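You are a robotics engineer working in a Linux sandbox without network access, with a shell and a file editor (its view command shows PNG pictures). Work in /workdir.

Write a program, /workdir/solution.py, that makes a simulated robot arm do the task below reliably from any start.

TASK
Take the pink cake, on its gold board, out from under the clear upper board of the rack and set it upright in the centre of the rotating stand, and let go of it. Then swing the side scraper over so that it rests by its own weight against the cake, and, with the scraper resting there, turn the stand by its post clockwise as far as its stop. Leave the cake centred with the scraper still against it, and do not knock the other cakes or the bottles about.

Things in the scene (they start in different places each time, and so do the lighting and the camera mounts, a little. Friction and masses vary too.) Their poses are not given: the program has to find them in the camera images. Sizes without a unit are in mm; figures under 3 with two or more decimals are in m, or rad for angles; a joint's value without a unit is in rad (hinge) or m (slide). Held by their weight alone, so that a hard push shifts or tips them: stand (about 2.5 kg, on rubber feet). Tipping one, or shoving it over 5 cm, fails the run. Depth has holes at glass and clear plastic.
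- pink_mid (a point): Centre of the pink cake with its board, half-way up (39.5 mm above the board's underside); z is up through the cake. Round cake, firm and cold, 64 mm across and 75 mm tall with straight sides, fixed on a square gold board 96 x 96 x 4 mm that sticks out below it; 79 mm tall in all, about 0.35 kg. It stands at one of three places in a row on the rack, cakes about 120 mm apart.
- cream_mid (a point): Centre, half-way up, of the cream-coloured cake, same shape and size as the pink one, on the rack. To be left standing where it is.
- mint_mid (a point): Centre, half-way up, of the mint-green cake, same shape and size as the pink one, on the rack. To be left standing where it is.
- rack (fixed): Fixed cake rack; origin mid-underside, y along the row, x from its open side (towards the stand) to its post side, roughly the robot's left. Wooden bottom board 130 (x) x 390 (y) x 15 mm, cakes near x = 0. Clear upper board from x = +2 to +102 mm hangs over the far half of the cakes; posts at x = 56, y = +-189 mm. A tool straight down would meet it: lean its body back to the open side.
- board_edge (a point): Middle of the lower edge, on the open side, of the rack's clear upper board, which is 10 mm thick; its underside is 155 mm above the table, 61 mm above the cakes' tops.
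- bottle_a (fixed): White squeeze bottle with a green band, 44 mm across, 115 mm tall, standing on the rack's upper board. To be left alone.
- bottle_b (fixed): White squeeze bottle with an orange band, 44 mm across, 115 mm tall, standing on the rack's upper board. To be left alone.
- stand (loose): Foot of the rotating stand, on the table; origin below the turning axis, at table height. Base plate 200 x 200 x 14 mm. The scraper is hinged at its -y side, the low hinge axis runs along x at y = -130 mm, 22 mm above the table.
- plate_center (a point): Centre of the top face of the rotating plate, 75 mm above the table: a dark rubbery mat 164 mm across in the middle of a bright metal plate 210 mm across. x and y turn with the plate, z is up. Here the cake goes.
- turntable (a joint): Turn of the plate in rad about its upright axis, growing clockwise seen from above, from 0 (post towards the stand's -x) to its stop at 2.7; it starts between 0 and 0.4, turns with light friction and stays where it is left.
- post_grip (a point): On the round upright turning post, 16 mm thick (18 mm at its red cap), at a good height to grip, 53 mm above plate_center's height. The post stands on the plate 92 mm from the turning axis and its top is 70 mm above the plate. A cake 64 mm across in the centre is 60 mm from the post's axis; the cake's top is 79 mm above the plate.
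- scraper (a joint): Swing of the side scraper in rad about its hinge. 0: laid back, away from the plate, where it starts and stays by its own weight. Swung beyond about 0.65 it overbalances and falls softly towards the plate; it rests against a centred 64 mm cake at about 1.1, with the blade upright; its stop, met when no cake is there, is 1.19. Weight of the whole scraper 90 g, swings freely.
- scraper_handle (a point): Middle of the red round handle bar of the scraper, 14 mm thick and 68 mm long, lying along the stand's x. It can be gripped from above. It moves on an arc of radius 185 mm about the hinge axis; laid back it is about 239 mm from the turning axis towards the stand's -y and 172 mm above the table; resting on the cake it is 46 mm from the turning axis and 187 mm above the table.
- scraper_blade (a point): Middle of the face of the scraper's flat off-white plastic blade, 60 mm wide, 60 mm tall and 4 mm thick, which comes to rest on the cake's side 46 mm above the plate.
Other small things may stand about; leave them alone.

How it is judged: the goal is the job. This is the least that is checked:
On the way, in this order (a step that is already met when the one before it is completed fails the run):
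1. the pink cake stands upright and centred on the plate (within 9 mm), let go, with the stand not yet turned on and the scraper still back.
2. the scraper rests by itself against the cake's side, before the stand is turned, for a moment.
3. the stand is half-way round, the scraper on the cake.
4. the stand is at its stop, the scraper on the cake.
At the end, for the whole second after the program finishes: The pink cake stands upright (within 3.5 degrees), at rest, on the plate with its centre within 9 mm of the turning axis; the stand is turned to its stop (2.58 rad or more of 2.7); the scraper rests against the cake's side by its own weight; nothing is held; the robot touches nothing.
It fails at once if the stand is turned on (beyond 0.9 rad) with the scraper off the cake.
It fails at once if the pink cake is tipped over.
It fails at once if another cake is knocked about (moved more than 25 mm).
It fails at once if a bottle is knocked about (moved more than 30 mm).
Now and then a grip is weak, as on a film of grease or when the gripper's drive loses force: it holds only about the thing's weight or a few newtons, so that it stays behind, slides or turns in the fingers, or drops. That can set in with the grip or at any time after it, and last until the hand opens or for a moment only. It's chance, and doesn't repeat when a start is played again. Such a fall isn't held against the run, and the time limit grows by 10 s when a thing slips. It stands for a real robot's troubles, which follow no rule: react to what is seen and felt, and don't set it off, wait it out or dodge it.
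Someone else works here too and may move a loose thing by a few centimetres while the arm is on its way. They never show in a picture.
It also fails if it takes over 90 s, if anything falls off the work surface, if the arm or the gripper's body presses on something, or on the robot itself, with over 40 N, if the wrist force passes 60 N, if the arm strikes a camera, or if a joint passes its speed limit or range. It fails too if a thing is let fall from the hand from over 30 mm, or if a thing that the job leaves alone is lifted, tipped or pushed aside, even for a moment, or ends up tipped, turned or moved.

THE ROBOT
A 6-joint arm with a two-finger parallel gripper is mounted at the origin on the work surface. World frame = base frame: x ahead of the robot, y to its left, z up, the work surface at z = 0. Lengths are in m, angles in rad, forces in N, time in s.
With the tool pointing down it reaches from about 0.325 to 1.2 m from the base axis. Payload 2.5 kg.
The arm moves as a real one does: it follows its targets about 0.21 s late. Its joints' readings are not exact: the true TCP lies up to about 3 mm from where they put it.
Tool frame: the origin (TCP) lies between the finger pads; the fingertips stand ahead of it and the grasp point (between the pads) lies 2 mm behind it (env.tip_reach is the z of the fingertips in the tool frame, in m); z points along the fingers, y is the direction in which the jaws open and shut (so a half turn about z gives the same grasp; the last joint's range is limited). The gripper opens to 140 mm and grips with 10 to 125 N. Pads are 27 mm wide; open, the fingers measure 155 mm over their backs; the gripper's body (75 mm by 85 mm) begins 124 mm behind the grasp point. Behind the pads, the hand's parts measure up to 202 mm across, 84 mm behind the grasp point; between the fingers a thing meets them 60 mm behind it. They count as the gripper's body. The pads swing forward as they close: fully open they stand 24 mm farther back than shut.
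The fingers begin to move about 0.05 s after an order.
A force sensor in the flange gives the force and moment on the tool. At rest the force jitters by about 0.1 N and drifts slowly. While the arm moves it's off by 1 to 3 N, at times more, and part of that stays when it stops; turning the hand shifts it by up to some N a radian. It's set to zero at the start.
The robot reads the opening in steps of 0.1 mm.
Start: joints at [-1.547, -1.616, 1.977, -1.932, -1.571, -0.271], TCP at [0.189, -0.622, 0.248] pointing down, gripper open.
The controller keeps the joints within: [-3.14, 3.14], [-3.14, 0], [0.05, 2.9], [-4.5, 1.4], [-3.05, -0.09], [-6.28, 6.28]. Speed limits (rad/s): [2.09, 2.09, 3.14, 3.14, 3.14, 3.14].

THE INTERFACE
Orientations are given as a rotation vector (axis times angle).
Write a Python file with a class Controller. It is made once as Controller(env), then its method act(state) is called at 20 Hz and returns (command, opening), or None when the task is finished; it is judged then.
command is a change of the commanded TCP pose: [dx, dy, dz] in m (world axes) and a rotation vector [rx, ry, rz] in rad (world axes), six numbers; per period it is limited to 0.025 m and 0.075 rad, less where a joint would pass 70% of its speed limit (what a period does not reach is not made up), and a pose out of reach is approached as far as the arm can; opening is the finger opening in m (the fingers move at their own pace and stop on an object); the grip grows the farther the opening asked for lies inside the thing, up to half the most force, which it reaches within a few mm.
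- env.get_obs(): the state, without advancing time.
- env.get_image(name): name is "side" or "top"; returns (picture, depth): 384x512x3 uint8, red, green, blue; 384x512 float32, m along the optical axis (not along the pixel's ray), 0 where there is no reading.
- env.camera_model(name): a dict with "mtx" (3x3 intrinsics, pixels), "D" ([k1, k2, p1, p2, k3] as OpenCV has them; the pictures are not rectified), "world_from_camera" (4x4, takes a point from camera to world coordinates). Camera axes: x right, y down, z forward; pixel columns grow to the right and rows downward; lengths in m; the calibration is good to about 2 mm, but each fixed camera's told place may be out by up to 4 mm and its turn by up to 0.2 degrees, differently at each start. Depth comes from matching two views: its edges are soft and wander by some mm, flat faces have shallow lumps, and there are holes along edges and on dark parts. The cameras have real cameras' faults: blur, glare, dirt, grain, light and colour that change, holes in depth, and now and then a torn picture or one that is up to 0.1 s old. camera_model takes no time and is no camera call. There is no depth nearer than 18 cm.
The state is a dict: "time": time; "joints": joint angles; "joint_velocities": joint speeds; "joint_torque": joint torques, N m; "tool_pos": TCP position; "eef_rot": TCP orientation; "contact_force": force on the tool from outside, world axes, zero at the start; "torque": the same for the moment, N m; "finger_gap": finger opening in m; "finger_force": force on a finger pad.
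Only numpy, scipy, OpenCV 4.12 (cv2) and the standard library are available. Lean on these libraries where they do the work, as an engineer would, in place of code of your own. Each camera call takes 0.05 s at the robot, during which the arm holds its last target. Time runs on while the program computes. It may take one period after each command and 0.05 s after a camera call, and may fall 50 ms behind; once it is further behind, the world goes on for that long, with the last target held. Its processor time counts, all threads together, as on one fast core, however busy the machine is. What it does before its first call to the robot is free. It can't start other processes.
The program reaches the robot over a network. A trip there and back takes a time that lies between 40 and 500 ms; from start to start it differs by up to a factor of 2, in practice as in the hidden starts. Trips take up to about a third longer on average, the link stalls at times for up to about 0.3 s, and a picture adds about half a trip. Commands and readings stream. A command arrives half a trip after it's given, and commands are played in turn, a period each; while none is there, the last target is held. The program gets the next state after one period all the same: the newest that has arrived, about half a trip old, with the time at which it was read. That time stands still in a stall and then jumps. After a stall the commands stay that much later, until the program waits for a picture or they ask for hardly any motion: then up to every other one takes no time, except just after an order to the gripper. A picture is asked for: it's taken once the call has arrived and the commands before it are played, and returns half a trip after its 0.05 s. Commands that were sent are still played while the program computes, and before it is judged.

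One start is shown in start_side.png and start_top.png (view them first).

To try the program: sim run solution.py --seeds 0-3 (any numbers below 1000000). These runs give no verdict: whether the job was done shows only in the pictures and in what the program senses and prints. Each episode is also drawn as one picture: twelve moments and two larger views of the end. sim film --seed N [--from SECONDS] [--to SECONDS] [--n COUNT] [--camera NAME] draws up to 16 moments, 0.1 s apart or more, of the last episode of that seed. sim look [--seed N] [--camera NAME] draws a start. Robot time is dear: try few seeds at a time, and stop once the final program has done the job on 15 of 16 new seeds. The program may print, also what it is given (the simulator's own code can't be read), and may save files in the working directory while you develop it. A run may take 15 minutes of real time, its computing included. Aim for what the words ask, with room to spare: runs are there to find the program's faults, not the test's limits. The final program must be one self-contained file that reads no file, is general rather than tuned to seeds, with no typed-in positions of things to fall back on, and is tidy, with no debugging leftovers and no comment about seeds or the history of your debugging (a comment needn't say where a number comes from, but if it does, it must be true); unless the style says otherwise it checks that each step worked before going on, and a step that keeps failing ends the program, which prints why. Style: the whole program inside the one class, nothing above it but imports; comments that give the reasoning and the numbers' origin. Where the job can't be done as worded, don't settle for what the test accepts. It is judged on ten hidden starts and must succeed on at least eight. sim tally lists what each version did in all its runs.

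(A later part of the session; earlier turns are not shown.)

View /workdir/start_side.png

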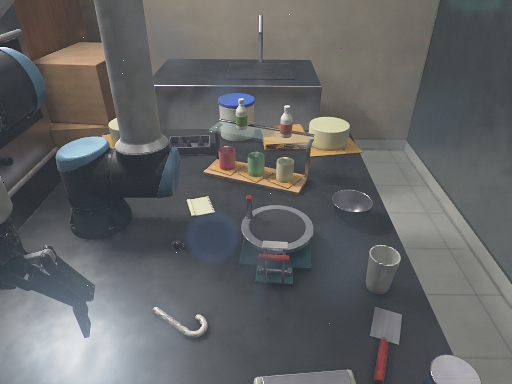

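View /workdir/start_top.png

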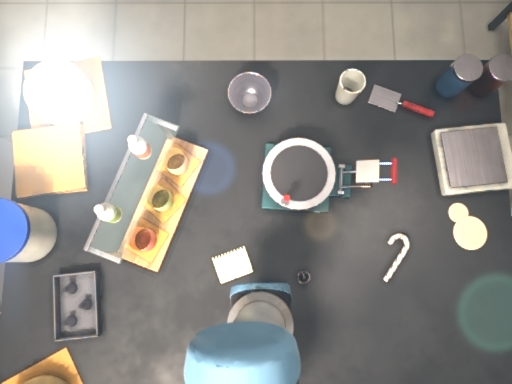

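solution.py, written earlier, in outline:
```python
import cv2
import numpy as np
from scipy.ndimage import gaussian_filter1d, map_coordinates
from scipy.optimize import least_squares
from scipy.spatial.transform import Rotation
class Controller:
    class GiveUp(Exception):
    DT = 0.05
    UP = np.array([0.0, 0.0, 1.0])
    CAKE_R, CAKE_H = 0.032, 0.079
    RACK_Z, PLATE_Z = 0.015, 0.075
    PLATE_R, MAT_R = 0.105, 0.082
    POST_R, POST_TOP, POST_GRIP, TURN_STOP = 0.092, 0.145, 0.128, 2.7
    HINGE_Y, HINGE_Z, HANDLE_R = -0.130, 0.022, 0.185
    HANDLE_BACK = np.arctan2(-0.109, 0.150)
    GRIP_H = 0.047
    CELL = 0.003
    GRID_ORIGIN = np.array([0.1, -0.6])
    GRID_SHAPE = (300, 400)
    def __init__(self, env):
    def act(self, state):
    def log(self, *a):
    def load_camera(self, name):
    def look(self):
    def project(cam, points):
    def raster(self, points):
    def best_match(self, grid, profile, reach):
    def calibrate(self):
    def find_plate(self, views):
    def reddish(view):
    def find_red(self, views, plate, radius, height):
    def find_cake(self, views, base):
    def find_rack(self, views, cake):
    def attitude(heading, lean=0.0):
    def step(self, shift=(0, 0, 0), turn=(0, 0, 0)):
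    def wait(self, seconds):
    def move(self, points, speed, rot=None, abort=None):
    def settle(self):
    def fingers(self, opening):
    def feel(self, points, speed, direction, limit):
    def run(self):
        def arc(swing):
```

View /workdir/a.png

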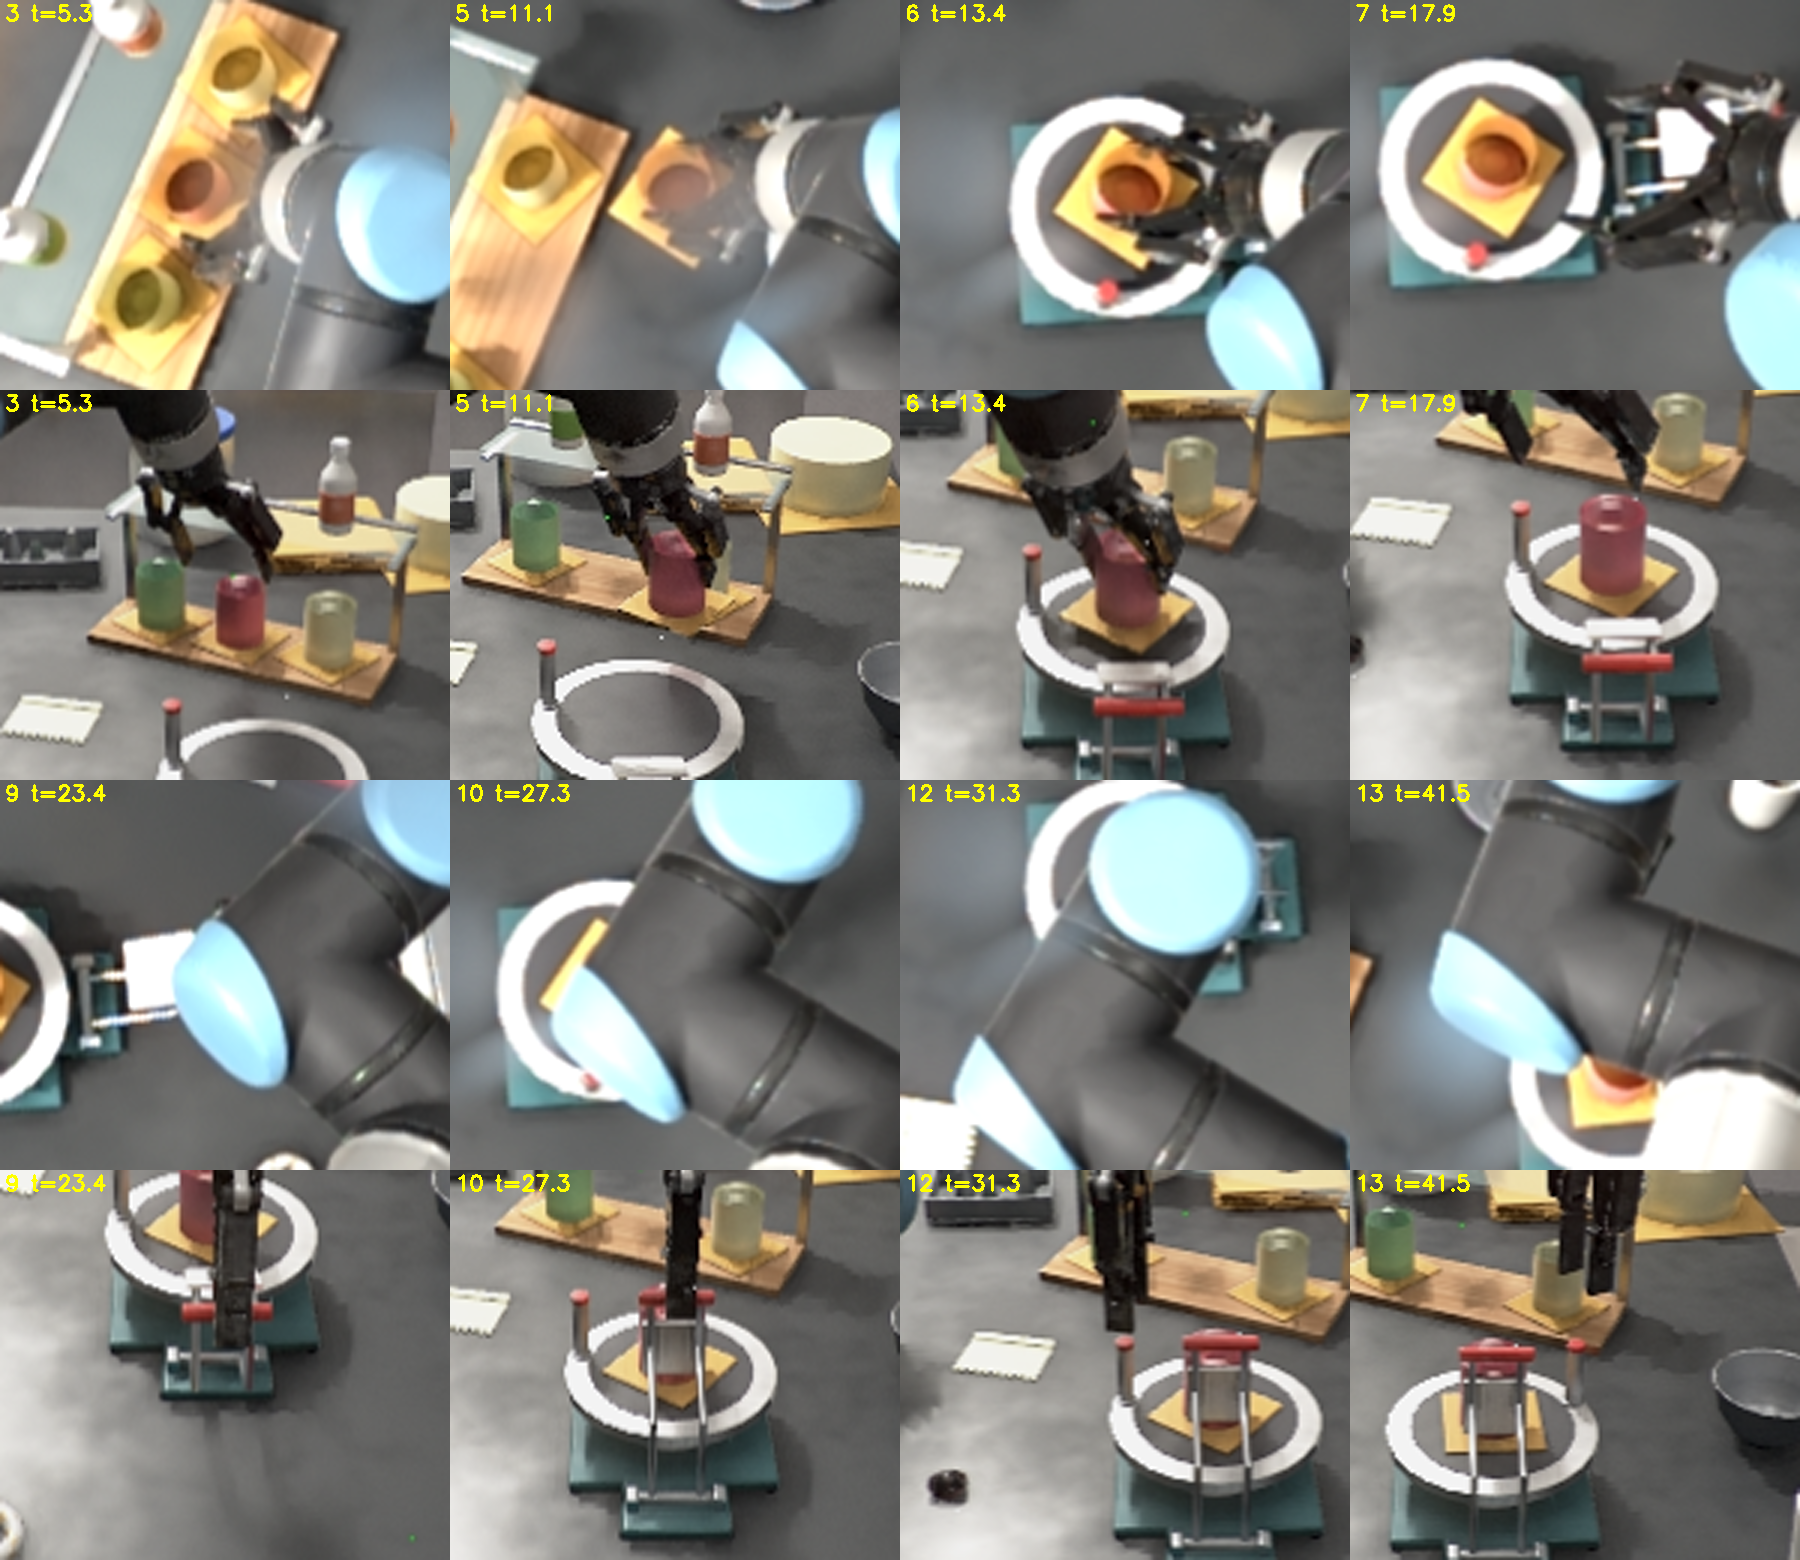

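```bash
cd /workdir; cat > off.py <<'E'
import pickle,numpy as np,cv2,sys
from solution import Controller as C
from scipy.ndimage import map_coordinates,gaussian_filter1d
from scipy.optimize import least_squares
np.set_printoptions(precision=4,suppress=True,linewidth=170)
class Env:
    def __init__(s,cams,ims): s.c=cams;s.i=ims
    def camera_model(s,n): return s.c[n]
    def get_image(s,n): return s.i[n]
    def get_obs(s): return dict(tool_pos=np.zeros(3),eef_rot=np.zeros(3),time=0,contact_force=np.zeros(3))
def shot(tag,i):
    t,p,vs=pickle.load(open('runs/%s.pkl'%tag,'rb'))[i]
    c=C(Env({n:v['cam'] for n,v in zip(('top','side'),vs)},{n:(v['rgb'],v['depth'].astype(np.float32)) for n,v in zip(('top','side'),vs)}))
    return c,c.look(),p
def probe(k):
    d=pickle.load(open(f'data/p{k}.pkl','rb'))
    c=C(Env({n:d[n+'_m'] for n in ('top','side')},{n:d[n][0] for n in ('top','side')}));c.calibrate();return c,c.look()
def board(c,v,xy,z):
    "independent check: square gold board edges in the top picture"
    g=v['rgb'][...,0].astype(float);best=None
    s=np.linspace(-.04,.04,17)
    def pts(x,off):
        o=[]
        for k in range(4):
            a=x[2]+k*np.pi/2;n=np.array([np.cos(a),np.sin(a)]);t=np.array([-n[1],n[0]])
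            o.append(x[:2]+(.048+off)[None,:,None]*n+s[:,None,None]*t)
        o=np.concatenate(o);return np.dstack([o,np.full(o.shape[:2],z)])
    def samp(P): uv=c.project(v['cam'],P);return map_coordinates(g,[uv[...,1],uv[...,0]],order=1)
    a=max(np.arange(0,np.pi/2,.03),key=lambda a:(samp(pts(np.r_[xy,a],np.array([-.004,.004])))@[1,-1]).sum())
    x=np.r_[xy,a,.048];off=np.arange(-.008,.008,.0003)
    for _ in range(2):
        P=pts(x,off);e=gaussian_filter1d(samp(P),4,axis=1,order=1,mode='nearest').argmin(1);E=P[np.arange(68),e,:2];k=np.arange(68)//17
        x=least_squares(lambda x:((E-x[:2])*np.c_[np.cos(x[2]+k*np.pi/2),np.sin(x[2]+k*np.pi/2)]).sum(1)-x[3],x,loss='cauchy',f_scale=.001).x
    return x
if __name__=='__main__':
    c,v,p=shot('r313988',7)
    pl=c.find_plate(v[:1]);print('board',board(c,v[0],pl,.078)-np.r_[pl,0,0],'top',c.find_cake(v[:1],.075)-pl,'side',c.find_cake(v[1:],.075)-c.find_plate(v[1:]))
    for i,b in ((3,.015),(4,.015),(5,.095),(6,.09),(7,.075)):
        c,v,p=shot('r313988',i);xy=c.find_cake(v,b)
        for w in v:
            X=w['xyz'];r=np.hypot(X[...,0]-xy[0],X[...,1]-xy[1]);R,G,B=np.moveaxis(w['rgb'].astype(float),-1,0)
            gold=(G-B>.15*R)&(R>G)&(r>.038)&(r<.05);pk=c.reddish(w)&(abs(r-.032)<.007)
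            print(i,b,gold.sum(),np.percentile(X[gold][:,2],[10,50,90])-b,pk.sum(),np.percentile(X[pk][:,2],[3,50,97])-b)
    for k in range(6):
        c,v=probe(k);c.log=print;cake=c.find_cake(v,.015);c.find_rack(v,cake)
        t=v[0];hole=cv2.morphologyEx(np.isnan(t['xyz'][...,2]).astype(np.uint8),cv2.MORPH_OPEN,np.ones((5,5)))
        n,lab=cv2.connectedComponents(hole);r=t['rays'][hole>0];P=(t['eye']+r*((.155-t['eye'][2])/r[:,2:]))[:,:2];ids=lab[hole>0]
        Q=P[ids==ids[np.linalg.norm(P-cake,axis=1).argmin()]];box=cv2.boxPoints(cv2.minAreaRect(Q.astype(np.float32)))
        s,l=sorted([box[1]-box[0],box[2]-box[1]],key=np.linalg.norm);i=s/np.linalg.norm(s)*np.sign(s[1]);print('glass',np.linalg.norm(s),np.linalg.norm(l),i,cake@i-(box@i).min()+.002)
E
python3 off.py
```

```text
board [-0.0005 -0.0014  0.9719  0.0488] top [-0.0572  0.0234] side [-0.0017 -0.0009]
Traceback (most recent call last):
  File "/workdir/off.py", line 43, in <module>
    print(i,b,gold.sum(),np.percentile(X[gold][:,2],[10,50,90])-b,pk.sum(),np.percentile(X[pk][:,2],[3,50,97])-b)
                                                                           ~~~~~~~~~~~~~^^^^^^^^^^^^^^^^^^^^^^
IndexError: index -1 is out of bounds for axis 0 with size 0
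```

```bash
cd /workdir; sed -i 's/np.percentile(X\[pk\]\[:,2\],\[3,50,97\])-b)/np.percentile(X[pk][:,2],[3,50,97])-b if pk.any() else 0)/' off.py; python3 off.py; python3 - <<'E'
import sys;sys.path.insert(0,'.')
from off import *
o=[]
for k in range(6):
    c,v=probe(k)
    o.append(np.hstack([np.where(c.reddish(w)[...,None],w['rgb'],w['rgb']//4)[80:320,80:450] for w in v]))
cv2.imwrite('a.png',np.hstack([np.vstack(o[:3]),np.vstack(o[3:])])[...,::-1])
E
```

View /workdir/a.png

```text
board [-0.0005 -0.0014  0.9719  0.0488] top [-0.0572  0.0234] side [-0.0017 -0.0009]
3 0.015 155 [-0.0018  0.0033  0.0225] 0 0
3 0.015 89 [0.0001 0.0035 0.0066] 277 [0.0102 0.0473 0.0718]
4 0.015 81 [0.0007 0.0116 0.0498] 1 [0.0908 0.0908 0.0908]
4 0.015 101 [-0.0005  0.0024  0.0056] 275 [0.0104 0.0489 0.0734]
5 0.095 129 [-0.0166  0.0027  0.0496] 0 0
5 0.095 131 [-0.0039  0.0018  0.0707] 394 [0.0078 0.0466 0.0719]
6 0.09 310 [-0.003   0.0054  0.0825] 12 [0.0419 0.0535 0.063 ]
6 0.09 235 [-0.012   0.0016  0.0063] 482 [0.0098 0.0487 0.077 ]
7 0.075 284 [0.     0.0042 0.0123] 0 0
7 0.075 160 [0.0015 0.0035 0.0053] 557 [0.009  0.051  0.0731]
cake 0.015 [0.3636 0.3144] [0.364 0.315] 468 350 313 223
rack 0.11006751047652336 0.3923161123957691 [0.2203 0.9754] 0.0045180554124278904
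glass 0.095774844 0.39460453 [0.2176 0.976 ] 0.0034321586562427436
cake 0.015 [0.6204 0.3062] [0.622 0.306] 532 433 388 309
rack 0.1126233661365027 0.39074887317306883 [0.1366 0.9906] 0.0033727869633642937
glass 0.09384433 0.39458156 [0.134 0.991] 0.0017136563335016213
cake 0.015 [0.5092 0.2889] [0.505 0.288] 479 374 368 220
rack 0.11601906134922994 0.3944503735748053 [0.3693 0.9293] 0.005944435885992527
glass 0.09632526 0.39576972 [0.3604 0.9328] 0.004590827462583045
cake 0.015 [0.4894 0.291 ] [0.49  0.291] 452 357 268 213
rack 0.10969952531833382 0.3934317284699702 [0.3417 0.9398] 0.0035386698112103154
glass 0.09664694 0.39717257 [0.3444 0.9388] 0.002646217480713862
cake 0.015 [0.6341 0.2576] [0.634 0.258] 534 415 687 263
rack 0.1158246864513401 0.390836030883133 [0.3469 0.9379] 0.005339162694801891
glass 0.09607918 0.39557555 [0.3477 0.9376] 0.004251090357105134
cake 0.015 [0.5107 0.3141] [0.508 0.315] 531 402 276 217
rack 0.1140696260560729 0.39164671485728525 [0.3085 0.9512] 0.0011639219535442002
glass 0.096654244 0.39666212 [0.294  0.9558] -0.0001772260041912905
```

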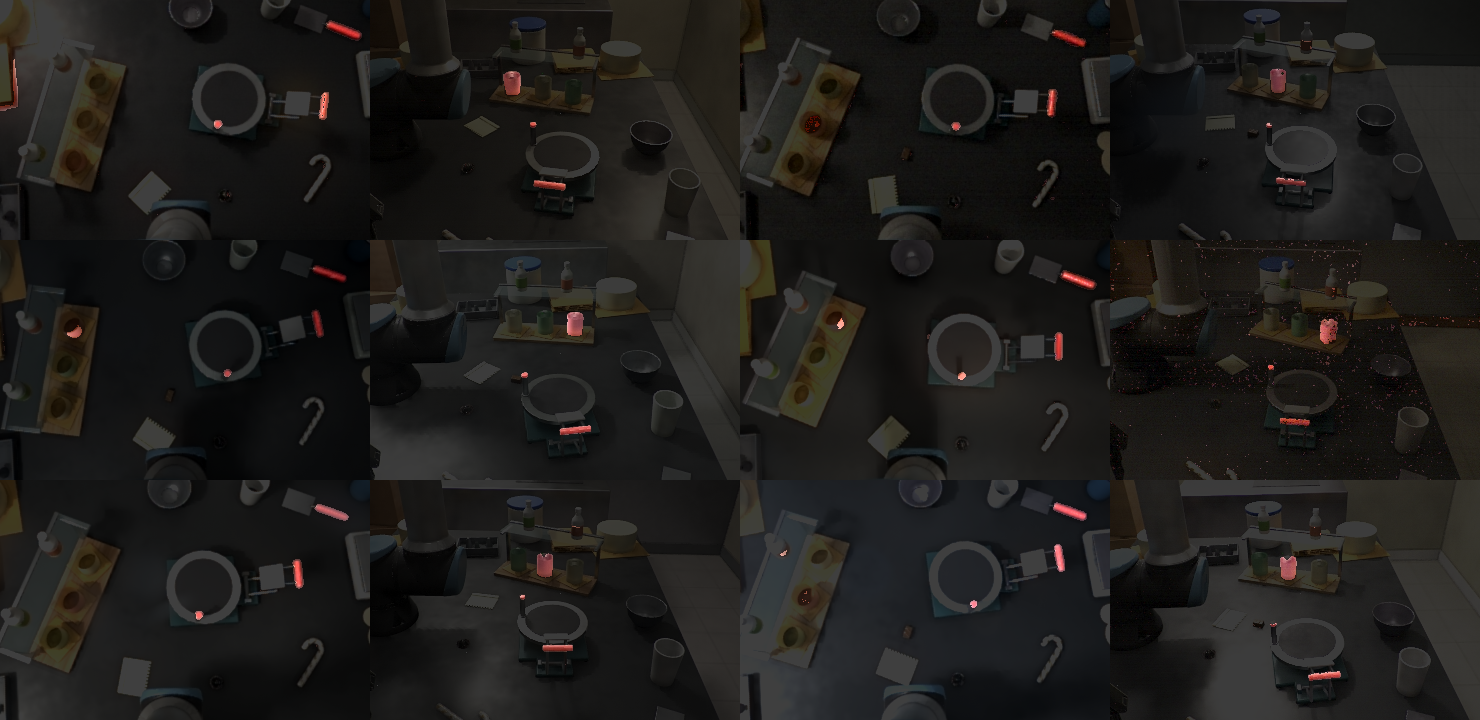

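```bash
cd /workdir; cat > work.py <<'E'
import cv2
import numpy as np
from scipy.ndimage import gaussian_filter1d, map_coordinates
from scipy.optimize import least_squares
from scipy.spatial.transform import Rotation


class Controller:
    """Sets the pink cake on the stand, lays the scraper against it and turns the stand.

    The job is written as generators that yield one command per period. Each stage
    starts from fresh pictures and ends with a check, so after a setback it is simply
    run again. Lengths are in m, angles in rad, forces in N.
    """

    class Setback(Exception):
        """A step did not work; the text says why."""

    DT = 0.05
    UP = np.array([0.0, 0.0, 1.0])

    # Sizes from the task description; heights are above the table.
    CAKE_R, BOARD_T = 0.032, 0.004
    RACK_Z, RACK_LENGTH, RACK_HALF_DEPTH, SHELF_Z, SHELF_X = 0.015, 0.39, 0.065, 0.155, 0.002
    PLATE_Z, PLATE_R, MAT_R = 0.075, 0.105, 0.082
    POST_R, POST_TOP, POST_GRIP, TURN_STOP = 0.092, 0.145, 0.128, 2.7
    HINGE_Y, HINGE_Z, HANDLE_R = -0.130, 0.022, 0.185
    HANDLE_BACK, HANDLE_REST = (0.239, 0.172), (0.046, 0.187)  # (distance from the axis, height)

    # Grip a little above the cake's middle, so that it hangs upright even in a weak grip.
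    GRIP_H = 0.047
    # 14 mm spare on each side of the cake, with the fingers still well clear of its neighbours.
    CAKE_OPEN = 0.092
    # Far enough inside the 64 mm cake for the full grip force.
    CAKE_SHUT = 0.050
    # First lift on the rack: clears the neighbours' 4 mm boards and stays low under the shelf.
    LIFT = 0.012
    # Above everything on the stand: the scraper's handle tops out at 0.214.
    TRAVEL_Z = 0.27

    # Plan-view grid over the table in front of the robot; a cell is about one pixel.
    CELL, GRID_ORIGIN, GRID_SHAPE = 0.003, np.array([0.1, -0.6]), (300, 400)

    def __init__(self, env):
        self.env = env
        self.cams = [self.load_camera(name) for name in ("top", "side")]
        self.state = env.get_obs()
        self.adopt_pose()
        self.opening = self.CAKE_OPEN
        self.holding = False
        self.hand_offset = np.zeros(2)  # where the cameras see the hand, less where the arm says it is
        self.job = self.run()

    def act(self, state):
        self.state = state
        return next(self.job, None)

    def log(self, *a):
        pass

    # ------------------------------------------------------------------ seeing

    def load_camera(self, name):
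        model = self.env.camera_model(name)
        cam = {key: np.array(model[key], float) for key in ("mtx", "D", "world_from_camera")}
        pixels = np.dstack(np.meshgrid(np.arange(512.0), np.arange(384.0)))
        xy = cv2.undistortPoints(pixels.reshape(-1, 1, 2), cam["mtx"], cam["D"]).reshape(384, 512, 2)
        return dict(cam, name=name, rays=np.dstack([xy, np.ones((384, 512))]).astype(np.float32))

    def look(self):
        """One view per camera: world point per pixel (NaN in holes), grey picture, red mask."""
        views = []
        for cam in self.cams:
            rgb, depth = self.env.get_image(cam["name"])
            pose = cam["world_from_camera"].astype(np.float32)
            rays = cv2.transform(cam["rays"], pose[:3, :3])
            xyz = rays * np.where(depth > 0, depth, np.nan)[..., None] + pose[:3, 3]
            # The table is grey, so its colour in the picture is the colour of the light.
            light = np.median(rgb[::4, ::4][abs(xyz[::4, ::4, 2]) < 0.008], axis=0) + 10
            smooth = cv2.GaussianBlur(rgb.astype(np.float32), (0, 0), 0.6)
            r, g, b = cv2.split(smooth * (light.mean() / light).astype(np.float32))
            # Red and pink pass; the last term turns away orange, gold and wood.
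            red = (r > 1.25 * g + 8) & (r > b + 8) & (g - b < 0.3 * (r - g))
            views.append(dict(cam=cam, eye=pose[:3, 3], rays=rays, xyz=xyz, red=red,
                              rgb=rgb,  # DBG
                              grey=cv2.cvtColor(rgb, cv2.COLOR_RGB2GRAY)))
        return views

    def see(self, *finders):
        """Apply the finders to one pair of pictures; a bad picture is simply taken again."""
        for tries_left in (2, 1, 0):
            views = self.look()
            try:
                return [finder(views) for finder in finders]
            except self.Setback as e:
                self.log("! see", e)
                if not tries_left:
                    raise

    @staticmethod
    def project(cam, points):
        pose = np.linalg.inv(cam["world_from_camera"])
        local = points.reshape(-1, 3) @ pose[:3, :3].T + pose[:3, 3]
        uv = cv2.projectPoints(local, np.zeros(3), np.zeros(3), cam["mtx"], cam["D"])[0]
        return uv.reshape(points.shape[:-1] + (2,))

    def raster(self, points):
        """Number of points in each cell of the plan-view grid."""
        cells = np.rint((points[:, :2] - self.GRID_ORIGIN) / self.CELL).astype(int)
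        cells = cells[np.all((cells >= 0) & (cells < self.GRID_SHAPE), axis=1)]
        grid = np.zeros(self.GRID_SHAPE, np.float32)
        np.add.at(grid, tuple(cells.T), 1)
        return grid

    def best_match(self, grid, profile, reach):
        """The place where a round template, given as weight against radius, fits best."""
        n = int(reach / self.CELL)
        template = profile(np.hypot(*np.mgrid[-n:n + 1, -n:n + 1]) * self.CELL).astype(np.float32)
        score = cv2.filter2D(grid, -1, template, borderType=cv2.BORDER_CONSTANT)
        return self.GRID_ORIGIN + self.CELL * np.array(np.unravel_index(score.argmax(), score.shape))

    def calibrate(self):
        """Take out most of the cameras' mounting errors.

        Each is tilted and raised until it sees the table at z = 0. Then both are shifted
        to agree on the plate's centre, so that their points can be pooled.
        """
        for view in self.look():
            pose, p = view["cam"]["world_from_camera"], view["xyz"][::2, ::2].reshape(-1, 3)
            p = p[(abs(p[:, 2]) < 0.02) & (abs(p[:, 0] - 0.45) < 0.35) & (abs(p[:, 1]) < 0.6)]
            terms = np.c_[p[:, :2] - pose[:2, 3], np.ones(len(p))]
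            keep = np.ones(len(p), bool)
            for band in (0.01, 0.006, 0.004, 0.004, 0.004):  # narrows to twice the depth noise
                plane = np.linalg.lstsq(terms[keep], p[keep, 2], rcond=None)[0]
                keep = abs(terms @ plane - p[:, 2]) < band
            pose[:3, :3] = Rotation.from_rotvec([-plane[1], plane[0], 0]).as_matrix() @ pose[:3, :3]
            pose[2, 3] -= plane[2]
        centres, = self.see(lambda views: [self.find_plate([view]) for view in views])
        self.log("cam diff", centres[0] - centres[1])
        for cam, centre in zip(self.cams, centres):
            cam["world_from_camera"][:2, 3] += np.mean(centres, axis=0) - centre

    def find_plate(self, views):
        """The turning axis: roughly from depth, then finely from the edge of mat and metal."""
        level = np.vstack([v["xyz"][abs(v["xyz"][..., 2] - self.PLATE_Z) < 0.007] for v in views])
        grid = cv2.dilate(np.minimum(self.raster(level), 1), np.ones((3, 3)))
        centre = self.best_match(grid, lambda r: 1.0 * (r < self.PLATE_R) - (abs(r - 0.125) < 0.012), 0.14)
        angles = np.linspace(0, 2 * np.pi, 72, endpoint=False)
        spokes = np.c_[np.cos(angles), np.sin(angles), 0 * angles]
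        for reach in (0.016, 0.008):
            radii = self.MAT_R + np.arange(-reach, reach, 0.0005)
            samples = np.r_[centre, self.PLATE_Z] + spokes[:, None] * radii[:, None]
            edges = []
            for view in views:
                pixels = np.moveaxis(self.project(view["cam"], samples)[..., ::-1], -1, 0)
                grey = map_coordinates(view["grey"], pixels, float, order=1)
                rise = gaussian_filter1d(grey, 3, axis=1, order=1, mode="nearest")
                hidden = map_coordinates(view["xyz"][..., 2], pixels, order=0) > self.PLATE_Z + 0.012
                usable = ~hidden.any(axis=1) & (rise.max(axis=1) > 0.7)
                edges.append(samples[np.arange(len(angles)), rise.argmax(axis=1), :2][usable])
            edges = np.vstack(edges)
            if len(edges) < 25:
                raise self.Setback("the plate is not in sight")
            fit = least_squares(lambda x: np.linalg.norm(edges - x[:2], axis=1) - x[2],
                                np.r_[centre, self.MAT_R], loss="cauchy", f_scale=0.001)
            centre = fit.x[:2]
        self.log("plate", fit.x, len(edges), np.sum(abs(fit.fun) < 0.002))
        if np.sum(abs(fit.fun) < 0.002) < 25 or abs(fit.x[2] - self.MAT_R) > 0.005:
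            raise self.Setback("the plate's edge is not clear")
        return centre

    def find_red(self, views, name, radius, height):
        """Plate centre, and the offset from it of the red part expected at this radius and height.

        Depth is poor on such thin parts, so it only picks the blob; the position comes
        from where the blob's line of sight meets the known height.
        """
        plate, found = self.find_plate(views), []
        for view in views:
            x, y, z = cv2.split(view["xyz"])
            near = (abs(z - height) < 0.018) & (abs(np.hypot(x - plate[0], y - plate[1]) - radius) < 0.025)
            mask = view["red"] & (cv2.dilate(near.astype(np.uint8), np.ones((5, 5))) > 0)
            count, labels, stats, _ = cv2.connectedComponentsWithStats(mask.astype(np.uint8))
            if count > 1:
                blob = labels == 1 + stats[1:, cv2.CC_STAT_AREA].argmax()
                ray = view["rays"][blob].mean(axis=0)
                spot = (view["eye"] + ray * (height - view["eye"][2]) / ray[2])[:2] - plate
                self.log(name, view["cam"]["name"], spot, np.linalg.norm(spot), blob.sum())
                if blob.sum() >= 6 and abs(np.linalg.norm(spot) - radius) < 0.015:
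                    found.append((spot, blob.sum()))
        if not found:
            raise self.Setback(f"the {name} is not seen")
        spots, areas = zip(*found)
        # A partly hidden blob is both smaller and less true.
        return plate, np.average(spots, axis=0, weights=np.square(areas))

    def find_post(self, views):
        """Plate centre and the post's bearing from it."""
        plate, spot = self.find_red(views, "post", self.POST_R, self.POST_TOP - 0.002)
        return plate, np.arctan2(spot[1], spot[0])

    def find_handle(self, views, place):
        """Plate centre, the stand's yaw (the handle is on its -y axis) and the handle's distance."""
        name = "laid-back scraper" if place == self.HANDLE_BACK else "scraper on the cake"
        plate, spot = self.find_red(views, name, *place)
        return plate, np.arctan2(spot[0], -spot[1]), np.linalg.norm(spot)

    def find_cake(self, views):
        """Middle of the underside of the pink cake's board, wherever it stands or hangs.

        The cameras show the cakes' walls but no top face, so a circle is fitted to the wall.
        Colour only says which wall it is: from above there is hardly any pink to see.
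        """
        pink = np.vstack([v["xyz"][v["red"] & (abs(v["xyz"][..., 2] - 0.11) < 0.105)] for v in views])
        centre = self.best_match(np.sqrt(self.raster(pink)),
                                 lambda r: np.exp(-((r - self.CAKE_R) / 0.005) ** 2), 0.045)
        pink = pink[abs(np.linalg.norm(pink[:, :2] - centre, axis=1) - self.CAKE_R) < 0.008]
        if len(pink) < 60 or np.ptp(np.percentile(pink[:, 2], [5, 95])) < 0.025:
            raise self.Setback("no upright pink cake is seen")
        base = np.percentile(pink[:, 2], 3) - 0.009  # the pink shows from about 9 mm up
        points = np.vstack([v["xyz"][(abs(v["xyz"][..., 0] - centre[0]) < 0.06)
                                     & (abs(v["xyz"][..., 1] - centre[1]) < 0.06)] for v in views])
        wall = points[abs(points[:, 2] - base - 0.045) < 0.025, :2]
        fit = least_squares(lambda c: np.linalg.norm(wall - c, axis=1) - self.CAKE_R, centre,
                            loss="cauchy", f_scale=0.002)
        # The gold board shows all round the wall and gives the height.
        board = points[(abs(np.linalg.norm(points[:, :2] - fit.x, axis=1) - 0.043) < 0.005)
                       & (abs(points[:, 2] - base) < 0.018), 2]
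        self.log("cake", fit.x, centre, base, np.median(board) - self.BOARD_T, len(pink), len(wall), np.sum(abs(fit.fun) < 0.004), len(board))
        if len(board) < 20 or np.mean(abs(fit.fun) < 0.004) < 0.3:
            raise self.Setback("the pink cake's shape is not clear")
        return np.r_[fit.x, np.median(board) - self.BOARD_T]

    def find_rack(self, views):
        """The rack's x direction and the place along it of the shelf's edge, from the bottom board."""
        cake, xyz = self.find_cake(views), views[0]["xyz"]
        grid = (self.raster(xyz[(xyz[..., 2] > 0.009) & (xyz[..., 2] < 0.1)]) > 0).astype(np.uint8)
        grid = cv2.morphologyEx(grid, cv2.MORPH_CLOSE, np.ones((3, 3)))
        grid = cv2.morphologyEx(grid, cv2.MORPH_OPEN, np.ones((5, 5)))
        cells = self.GRID_ORIGIN + self.CELL * np.argwhere(grid)
        labels = cv2.connectedComponents(grid)[1][grid > 0]
        board = cells[labels == labels[np.linalg.norm(cells - cake[:2], axis=1).argmin()]]
        box = cv2.boxPoints(cv2.minAreaRect(board.astype(np.float32))).astype(float)
        short, long = sorted([box[1] - box[0], box[2] - box[1]], key=np.linalg.norm)
        if abs(np.linalg.norm(long) - self.RACK_LENGTH) > 0.08:
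            raise self.Setback("the rack is not seen")
        inward = short / np.linalg.norm(short) * np.sign(short[1])  # to the robot's left
        self.log("rack", np.linalg.norm(short), np.linalg.norm(long), inward)
        return inward, (box @ inward).min() + self.RACK_HALF_DEPTH + self.SHELF_X

    # ------------------------------------------------------------------ moving

    @staticmethod
    def level(angle):
        return np.array([np.cos(angle), np.sin(angle), 0.0])

    @staticmethod
    def attitude(heading, lean=0.0):
        """Fingers down, tipped by `lean` towards `heading`; the jaws close level, across it."""
        return Rotation.from_euler("ZY", [heading, np.pi - lean])

    def for_arm(self, xy, z):
        """The TCP target for a place measured by the cameras."""
        return np.r_[xy - self.hand_offset, z]

    def adopt_pose(self):
        self.pos = np.array(self.state["tool_pos"])
        self.rot = Rotation.from_rotvec(self.state["eef_rot"])

    def force(self):
        return np.array(self.state["contact_force"])

    def step(self, shift=np.zeros(3), turn=np.zeros(3)):
        self.pos = self.pos + shift
        self.rot = Rotation.from_rotvec(turn) * self.rot
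        yield np.r_[shift, turn], self.opening

    def wait(self, seconds):
        """Hold still, by the robot's clock so that a stalled link does not count. Returns the mean force."""
        end, forces = self.state["time"] + seconds, []
        while self.state["time"] < end:
            yield from self.step()
            forces.append(self.force())
        return np.mean(forces, axis=0)

    def yield_to_contact(self):
        """The target runs ahead of the arm; take it back to where the arm was stopped."""
        back = self.state["tool_pos"] - self.pos
        n = int(np.linalg.norm(back) / 0.02) + 1
        for _ in range(n):
            yield from self.step(back / n)

    def glide(self, points, speed, rot=None):
        """Follow a path with smooth starts, corners and stops, watching the force and the grip."""
        path = np.vstack([self.pos, points])
        along = np.r_[0, np.cumsum(np.linalg.norm(np.diff(path, axis=0), axis=1) + 1e-9)]
        turn = np.zeros(3) if rot is None else (rot * self.rot.inv()).as_rotvec()
        # 0.9 rad/s stays well inside the 1.5 rad/s that the commands allow.
        n = int(max(along[-1] / speed, np.linalg.norm(turn) / 0.9) / self.DT) + 1
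        share = np.linspace(0, 1, n + 1)
        poses = [np.interp(share * along[-1], along, c) for c in path.T] + [share * c for c in turn]
        ramp = np.hanning(6 + int(speed * 25))[1:-1]
        usual = self.force()
        for change in np.transpose([np.convolve(np.diff(c), ramp / ramp.sum()) for c in poses]):
            # The reading drifts as the hand turns, so only a quick rise counts as a bump.
            if np.linalg.norm(self.force() - usual) > 14:
                yield from self.yield_to_contact()
                raise self.Setback("the hand bumped into something")
            usual += 0.05 * (self.force() - usual)
            self.check_grip()
            yield from self.step(change[:3], change[3:])

    def go(self, points, speed, rot=None):
        """Glide, then wait for the arm to arrive; motion cut off by a joint's speed limit is made up."""
        for _ in range(2):
            yield from self.glide(points, speed, rot)
            end = self.state["time"] + 2.0
            while self.state["time"] < end:
                yield from self.step()
                if (np.linalg.norm(self.state["tool_pos"] - self.pos) < 0.0012
                        and (Rotation.from_rotvec(self.state["eef_rot"]) * self.rot.inv()).magnitude() < 0.01):
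                    self.log("at", self.pos, self.state["joints"])
                    return
            self.log("! not there", self.state["tool_pos"] - self.pos)
            points, speed, rot = [self.pos], 0.05, self.rot
            self.adopt_pose()
        raise self.Setback("the arm does not get to its target")

    def feel(self, direction, distance, limit, lead):
        """Creep along `direction` until it is resisted by `limit`; says whether it was.

        The target is never more than `lead` ahead of the last reported position, which
        bounds the push however slow the link is.
        """
        rest = yield from self.wait(0.15)
        start = self.pos
        while (self.pos - start) @ direction < distance:
            if (rest - self.force()) @ direction > limit:
                self.log("touch", (self.pos - start) @ direction, self.force() - rest)
                yield from self.step(0.6 * (self.state["tool_pos"] - self.pos))
                return True
            ahead = (self.pos - self.state["tool_pos"]) @ direction
            yield from self.step(direction * np.clip(lead - ahead, 0, lead / 4))
        return False

    def fingers(self, opening):
        """Order an opening and wait for the fingers to reach it or stop on something."""
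        self.opening = opening
        yield from self.wait(0.2)
        for _ in range(15):
            gap = self.state["finger_gap"]
            yield from self.wait(0.1)
            if abs(self.state["finger_gap"] - gap) < 0.0003 and (
                    abs(gap - opening) < 0.001 or self.state["finger_force"] > 1):
                break
        self.log("gap", self.state["finger_gap"], self.state["finger_force"])

    def check_grip(self):
        if self.holding and self.state["finger_gap"] < self.CAKE_SHUT + 0.003:
            self.holding = False
            raise self.Setback("the cake slid out of the fingers")

    def withdraw(self):
        """Back the empty hand out along its own axis, the one way that is always free."""
        axis = self.rot.apply(self.UP)
        yield from self.go([self.pos - axis * max(0.23 - self.pos[2], 0) / -axis[2]], 0.15)

    def stand_clear(self):
        """Wait high on the scraper's side of the stand, where the arm hides it from neither camera."""
        yield from self.withdraw()
        yield from self.go([np.r_[self.pos[:2], self.TRAVEL_Z], np.r_[self.plate + [0, -0.27], self.TRAVEL_Z]], 0.25)

    def hover(self, measure, speed):
        """Go to the pose that `measure` gives, until a look from there shows that nothing has moved."""
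        point, rot = measure()
        for _ in range(4):
            yield from self.go([point], speed, rot)
            point, rot = measure()
            if np.linalg.norm(point - self.pos) < 0.004:
                return point, rot
            self.log("! moved", point - self.pos)
        raise self.Setback("the target keeps moving")

    # ------------------------------------------------------------------ the cake

    def grip_pose(self, cake):
        """TCP and attitude for the cake, leaning enough to pass under the shelf."""
        inward, edge = self.rack
        under = cake[:2] @ inward - edge
        headroom = self.SHELF_Z - self.RACK_Z - self.GRIP_H - self.LIFT
        # Keep the tool's axis 35 mm from the shelf's edge. More lean than needed would fold
        # the elbow to its limit at the near end of the rack.
        lean = np.arctan2(under, headroom) + np.arcsin(0.035 / np.hypot(under, headroom))
        rot = self.attitude(np.arctan2(inward[1], inward[0]), np.clip(lean, 0.54, 0.78))
        return self.for_arm(cake[:2], cake[2] + self.GRIP_H), rot

    def centre_on_cake(self):
        """Close slowly until one pad touches, then move the hand instead of shoving the cake."""
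        across = self.rot.apply([0, 1, 0])
        rest = yield from self.wait(0.2)
        while self.opening > 2 * self.CAKE_R + 0.002:
            push = (self.force() - rest) @ across
            spare = self.state["finger_gap"] / 2 - self.CAKE_R
            if abs(push) > 0.8 and self.state["finger_force"] > 0.2:
                self.log("centre", push, spare, self.state["finger_force"])
                self.opening = self.state["finger_gap"]
                yield from self.go([self.pos + np.sign(push) * spare * across], 0.03)
                return
            self.opening = max(self.opening - (0.002 if spare > 0.009 else 0.0008), self.state["finger_gap"] - 0.006)
            yield from self.step()

    def pick_cake(self):
        cake, = self.see(self.find_cake)
        grip, rot = self.grip_pose(cake)
        self.opening = self.CAKE_OPEN
        if np.linalg.norm(grip - self.pos) > 0.3:
            yield from self.glide([np.r_[self.plate, self.TRAVEL_Z]], 0.35, rot)
        # From 75 mm back the fingertips are still above the cake, should it have been moved.
        back = 0.075
        yield from self.glide([grip - rot.apply([0, 0, 0.15]), grip - rot.apply([0, 0, back])], 0.22, rot)
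        yield from self.go([self.pos], 0.05)

        def measure():
            grip, rot = self.grip_pose(*self.see(self.find_cake))
            return grip - rot.apply([0, 0, back]), rot

        point, rot = yield from self.hover(measure, 0.1)
        yield from self.go([point + rot.apply([0, 0, back])], 0.07, rot)
        cake, = self.see(self.find_cake)
        if np.linalg.norm(self.for_arm(cake[:2], self.pos[2]) - self.pos) > 0.008:
            raise self.Setback("the cake is not between the fingers")
        yield from self.centre_on_cake()
        yield from self.fingers(self.CAKE_SHUT)
        if abs(self.state["finger_gap"] - 2 * self.CAKE_R) > 0.006:
            raise self.Setback("the fingers did not close on the cake")
        self.holding = True
        yield from self.go([self.pos + self.LIFT * self.UP], 0.05)
        lifted, = self.see(self.find_cake)
        self.log("lifted", lifted - cake, self.state["finger_force"])
        if lifted[2] - cake[2] < self.LIFT / 2 or self.state["finger_force"] < 20:
            yield from self.go([self.pos - max(lifted[2] - cake[2] - 0.004, 0) * self.UP], 0.03)
            self.holding = False
            raise self.Setback("the grip on the cake is weak")

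    def place_cake(self):
        inward, edge = self.rack
        cake, (self.plate, bearing) = self.see(self.find_cake, self.find_post)

        def carry_to(xy, clearance):
            """TCP that puts the cake, as last seen in the hand, this high over the plate."""
            return self.pos + np.r_[xy, self.PLATE_Z + clearance] - cake

        if np.linalg.norm(cake[:2] - self.plate) > 0.04:
            # Carry it low. It enters at right angles to the post's radius, where the board's
            # corners (68 mm out) pass inside the post (84 mm). At the gate they are clear of the plate.
            gate = carry_to(self.plate + 0.19 * self.level(bearing - np.pi / 2)[:2], 0.025)
            out = cake[:2] @ inward - edge + 0.11
            if out > 0.04:
                path = [self.pos + np.r_[-(out - 0.06) * inward, 0.006], self.pos + np.r_[-out * inward, 0.04]]
            else:
                path = [np.r_[self.pos[:2], gate[2]]]
            yield from self.go(path + [gate], 0.15)
            cake, self.plate = self.see(self.find_cake, self.find_plate)
            self.log("gate", cake - self.pos)
            yield from self.go([carry_to(cake[:2], 0.025), carry_to(self.plate, 0.025)], 0.15)

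        for _ in range(4):
            cake, self.plate = self.see(self.find_cake, self.find_plate)
            self.log("held", cake - self.pos, cake[:2] - self.plate)
            far = np.linalg.norm(cake[:2] - self.plate) > 0.012
            yield from self.go([carry_to(self.plate, 0.02 if far else 0.008)], 0.06 if far else 0.025)
            if not far:
                break
        # The jaws centre the cake, so along them it shows where the hand really is.
        across = self.rot.apply([0, 1, 0])[:2]
        self.hand_offset = across * ((self.plate - self.pos[:2]) @ across)
        # The hand meets the plate at about 25 N/mm, hence the short lead.
        landed = yield from self.feel(-self.UP, 0.018, 2.0, 0.001)
        self.check_grip()
        if not landed:
            self.log("! no touch")
        self.holding = False
        yield from self.fingers(self.CAKE_OPEN)
        yield from self.withdraw()

    def cake_is_centred(self, tolerance):
        cake, self.plate = self.see(self.find_cake, self.find_plate)
        self.log("placed", cake - np.r_[self.plate, self.PLATE_Z])
        return np.linalg.norm(cake[:2] - self.plate) < tolerance and abs(cake[2] - self.PLATE_Z) < 0.006

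    def bring_cake(self):
        # The tolerance is half of the 9 mm allowed; the rest is left for errors of sight.
        if not self.holding:
            if self.cake_is_centred(0.0045):
                return
            yield from self.pick_cake()
        yield from self.place_cake()
        if not self.cake_is_centred(0.0045):
            raise self.Setback("the cake is not centred")

    # ------------------------------------------------------------------ the scraper and the post
    # Both move on fixed arcs. The fingers close round them with a little play, so that a
    # few mm of error in the arc slide in the jaws and do not drag the loose stand about.

    def handle_at(self, swing):
        angle = np.arctan2(-self.HANDLE_BACK[0] - self.HINGE_Y, self.HANDLE_BACK[1] - self.HINGE_Z) + swing
        xy = self.plate + self.level(self.yaw + np.pi / 2)[:2] * (self.HINGE_Y + self.HANDLE_R * np.sin(angle))
        # 5 mm high: the pads still cover the bar, and the tips barely reach the rods below it.
        return self.for_arm(xy, self.HINGE_Z + self.HANDLE_R * np.cos(angle) + 0.005)

    def scraper_rests(self):
        """Whether the scraper is on the cake. On its empty stop the handle would be 15 mm nearer the axis."""
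        try:
            (self.plate, _, distance), = self.see(lambda views: self.find_handle(views, self.HANDLE_REST))
        except self.Setback:
            return False
        return abs(distance - self.HANDLE_REST[0]) < 0.012

    def swing_scraper(self, again):
        if again and self.scraper_rests():
            return

        def measure():
            (self.plate, self.yaw, _), = self.see(lambda views: self.find_handle(views, self.HANDLE_BACK))
            # Of the two equal grasps, this one leaves the last joint room for the turn to come.
            return self.handle_at(0) + 0.06 * self.UP, self.attitude(self.yaw + np.pi)

        self.opening = 0.036  # the blade begins about 37 mm from the bar
        _, rot = yield from self.hover(measure, 0.2)
        yield from self.go([self.handle_at(0) + 0.03 * self.UP], 0.08, rot)
        yield from self.go([self.handle_at(0)], 0.03)
        yield from self.fingers(0.019)
        # Let go just short of the cake (1.1), well past the balance point (0.65).
        yield from self.go([self.handle_at(swing) for swing in np.linspace(0, 1.05, 20)], 0.08)
        yield from self.fingers(0.055)
        yield from self.go([self.pos + 0.06 * self.UP], 0.1)
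        if not self.scraper_rests():
            raise self.Setback("the scraper does not rest on the cake")

    def post_at(self, bearing):
        return self.for_arm(self.plate + self.POST_R * self.level(bearing)[:2], self.POST_GRIP)

    def turn_left(self, bearing):
        """Clockwise angle from the post to its stop; slightly negative if seen just past it."""
        return (bearing - (self.yaw + np.pi - self.TURN_STOP) + 1) % (2 * np.pi) - 1

    def turn_stand(self):
        start = None

        def measure():
            nonlocal start
            (self.plate, start), = self.see(self.find_post)
            return self.post_at(start) + 0.06 * self.UP, self.attitude(start)  # jaws along the post's path

        point, rot = measure()
        self.opening = 0.04
        yield from self.glide([np.r_[point[:2], self.pos[2]]], 0.2, rot)
        _, rot = yield from self.hover(measure, 0.15)
        if not self.scraper_rests():
            raise self.Setback("the scraper is off the cake, so the stand must not be turned")
        yield from self.go([self.post_at(start) + 0.04 * self.UP], 0.08, rot)
        yield from self.go([self.post_at(start)], 0.04)
        yield from self.fingers(0.021)
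        # Sweep to 9 mm short of where the stop should be, and feel for it from there.
        end = start - max(self.turn_left(start) - 0.1, 0)
        yield from self.go([self.post_at(a) for a in np.linspace(start, end, 40)], 0.06, self.attitude(end))
        stopped = yield from self.feel(self.level(end - 0.1 - np.pi / 2), 0.022, 3.0, 0.0015)
        yield from self.fingers(0.04)
        yield from self.stand_clear()
        (self.plate, bearing), = self.see(self.find_post)
        self.log("left", stopped, self.turn_left(bearing))
        if self.turn_left(bearing) > (0.08 if stopped else 0.03):
            raise self.Setback("the stand is not at its stop")

    # ------------------------------------------------------------------ the job

    def attempt(self, stage, tries):
        for n in range(tries):
            try:
                if n and not self.holding:
                    yield from self.fingers(self.CAKE_OPEN if self.opening >= self.CAKE_SHUT else 0.04)
                    yield from self.withdraw()
                yield from stage(n > 0)
                return
            except self.Setback as why:
                if n == tries - 1:
                    raise
                print(f"{self.state['time']:.1f} s: {why}; trying again")
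                self.log("! setback", why)

    def run(self):
        try:
            self.calibrate()
            self.rack, self.plate = self.see(self.find_rack, self.find_plate)
            yield from self.attempt(lambda again: self.bring_cake(), 5)
            yield from self.attempt(self.swing_scraper, 3)
            yield from self.attempt(lambda again: self.turn_stand(), 3)
            if not self.scraper_rests():
                raise self.Setback("the scraper has come off the cake")
            if not self.cake_is_centred(0.009):
                raise self.Setback("the cake has moved off centre")
            print("Done: cake centred, scraper resting on it, stand at its stop.")
        except self.Setback as why:
            print(f"Stopped: {why}.")
E
cat > r.sh <<'E'
#!/bin/bash
cd /workdir; cat work.py dbg_tail.py > dbg.py; sim run dbg.py --seeds $1 | grep -v '^ *$' | grep -v 'drawn\|printed'
E
chmod +x r.sh; sed -i 's/from solution import/from work import/' off.py
python3 - <<'E'
import sys;sys.path.insert(0,'.')
from off import *
o=[]
for k in range(6):
    c,v=probe(k);c.log=print;print(c.find_cake(v),c.find_post(v),c.find_handle(v,c.HANDLE_BACK))
    o.append(np.hstack([np.where(w['red'][...,None],w['rgb'],w['rgb']//4)[80:320,80:450] for w in v]))
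cv2.imwrite('a.png',np.hstack([np.vstack(o[:3]),np.vstack(o[3:])])[...,::-1])
for i in (3,4,5,6,7,12,13):
    c,v,p=shot('r313988',i);c.log=print
    try: print(i,p,c.find_cake(v))
    except Exception as e: print(i,e)
E
```

```text
cake [0.3635 0.3145] [0.364 0.315] 0.018059418 0.014651813 275 445 332 296
plate [ 0.5498 -0.1272  0.0814] 128 127
post top [-0.0836  0.0378] 0.09171803179175915 59
post side [-0.0831  0.0364] 0.09075510076895414 35
plate [ 0.5498 -0.1272  0.0814] 128 127
laid-back scraper top [-0.0332 -0.2357] 0.23805325847582226 219
laid-back scraper side [-0.0321 -0.2341] 0.23629749639917408 239
[0.3635 0.3145 0.0147] (array([ 0.5498, -0.1272]), np.float64(2.720327974295059)) (array([ 0.5498, -0.1272]), np.float64(-0.13802414101438634), np.float64(0.23709846861019582))
cake [0.6204 0.3064] [0.622 0.306] 0.016529929 0.013756521 397 531 431 266
plate [ 0.5464 -0.1419  0.0816] 131 128
post top [-0.0898  0.006 ] 0.09003892358429275 60
post side [-0.0919  0.0062] 0.09212108226235036 36
plate [ 0.5464 -0.1419  0.0816] 131 128
laid-back scraper top [ 0.0335 -0.236 ] 0.23837845544737243 238
laid-back scraper side [ 0.0327 -0.2349] 0.23713114101638996 232
[0.6204 0.3064 0.0138] (array([ 0.5464, -0.1419]), np.float64(3.074464624879373)) (array([ 0.5464, -0.1419]), np.float64(0.1397141348423281), np.float64(0.23777047392043663))
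cake [0.5092 0.289 ] [0.508 0.288] 0.015895076 0.014344938 294 490 373 283
plate [ 0.542  -0.0869  0.0808] 130 129
post top [-0.0888  0.0178] 0.09057868246913121 60
post side [-0.0894  0.0154] 0.0907626121893949 22
plate [ 0.542  -0.0869  0.0808] 130 129
laid-back scraper top [ 0.0149 -0.2383] 0.23877143474316095 239
laid-back scraper side [ 0.0124 -0.237 ] 0.237298512309558 212
[0.5092 0.289  0.0143] (array([ 0.542 , -0.0869]), np.float64(2.9474074125581753)) (array([ 0.542 , -0.0869]), np.float64(0.0580817491570859), np.float64(0.2381197180163597))
cake [0.4894 0.291 ] [0.487 0.291] 0.011064485 0.015097506 299 471 367 287
plate [ 0.5687 -0.1275  0.0814] 131 122
post top [-0.0902  0.0154] 0.09154217350421487 60
post side [-0.0919  0.0115] 0.09264341190334346 25
plate [ 0.5687 -0.1275  0.0814] 131 122
laid-back scraper top [-0.0286 -0.2375] 0.23919984331901037 229
laid-back scraper side [-0.0304 -0.2359] 0.237840135456493 184
[0.4894 0.291  0.0151] (array([ 0.5687, -0.1275]), np.float64(2.979473610851464)) (array([ 0.5687, -0.1275]), np.float64(-0.1231058452871026), np.float64(0.23866453857112288))
cake [0.6341 0.2576] [0.634 0.258] 0.016429266 0.014318891 344 535 409 273
plate [ 0.5439 -0.1277  0.0801] 129 107
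post top [-0.0891  0.0136] 0.09010938131734011 42
post side [-0.091   0.0118] 0.09176979771036826 35
plate [ 0.5439 -0.1277  0.0801] 129 107
laid-back scraper top [-0.0124 -0.2385] 0.23878359331413596 202
laid-back scraper side [-0.0095 -0.2361] 0.23631667310520793 198
[0.6341 0.2576 0.0143] (array([ 0.5439, -0.1277]), np.float64(2.999140809500354)) (array([ 0.5439, -0.1277]), np.float64(-0.046153701929889206), np.float64(0.23757063769572967))
cake [0.5107 0.3141] [0.508 0.315] 0.015234871 0.015577622 296 533 399 269
plate [ 0.5623 -0.1474  0.0807] 126 126
post top [-0.0904 -0.0084] 0.090763322684724 57
post side [-0.092  -0.0176] 0.09362175437078737 16
plate [ 0.5623 -0.1474  0.0807] 126 126
laid-back scraper top [ 0.0258 -0.2364] 0.23780338215694613 232
laid-back scraper side [ 0.0272 -0.2366] 0.23812592667538496 220
[0.5107 0.3141 0.0156] (array([ 0.5623, -0.1474]), np.float64(-3.0417952236917847)) (array([ 0.5623, -0.1474]), np.float64(0.11130889920858553), np.float64(0.23795507871427699))
cake [0.5092 0.2896] [0.505 0.291] 0.016320735 0.014362343 286 522 354 186
3 [0.489  0.2395 0.1467] [0.5092 0.2896 0.0144]
cake [0.508 0.289] [0.505 0.291] 0.01614599 0.014729448 283 445 271 113
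4 [0.5092 0.2896 0.062 ] [0.508  0.289  0.0147]
cake [0.5818 0.0982] [0.583 0.099] 0.094129145 0.092408635 393 579 430 192
5 [0.5788 0.0994 0.142 ] [0.5818 0.0982 0.0924]
cake [ 0.5464 -0.0897] [ 0.547 -0.09 ] 0.09211138 0.08763213 487 723 517 399
6 [ 0.5422 -0.0866  0.137 ] [ 0.5464 -0.0897  0.0876]
cake [ 0.542  -0.0884] [ 0.541 -0.087] 0.075322226 0.07477433 573 706 605 367
7 [ 0.5078 -0.1583  0.2491] [ 0.542  -0.0884  0.0748]
12 no upright pink cake is seen
13 no upright pink cake is seen
```

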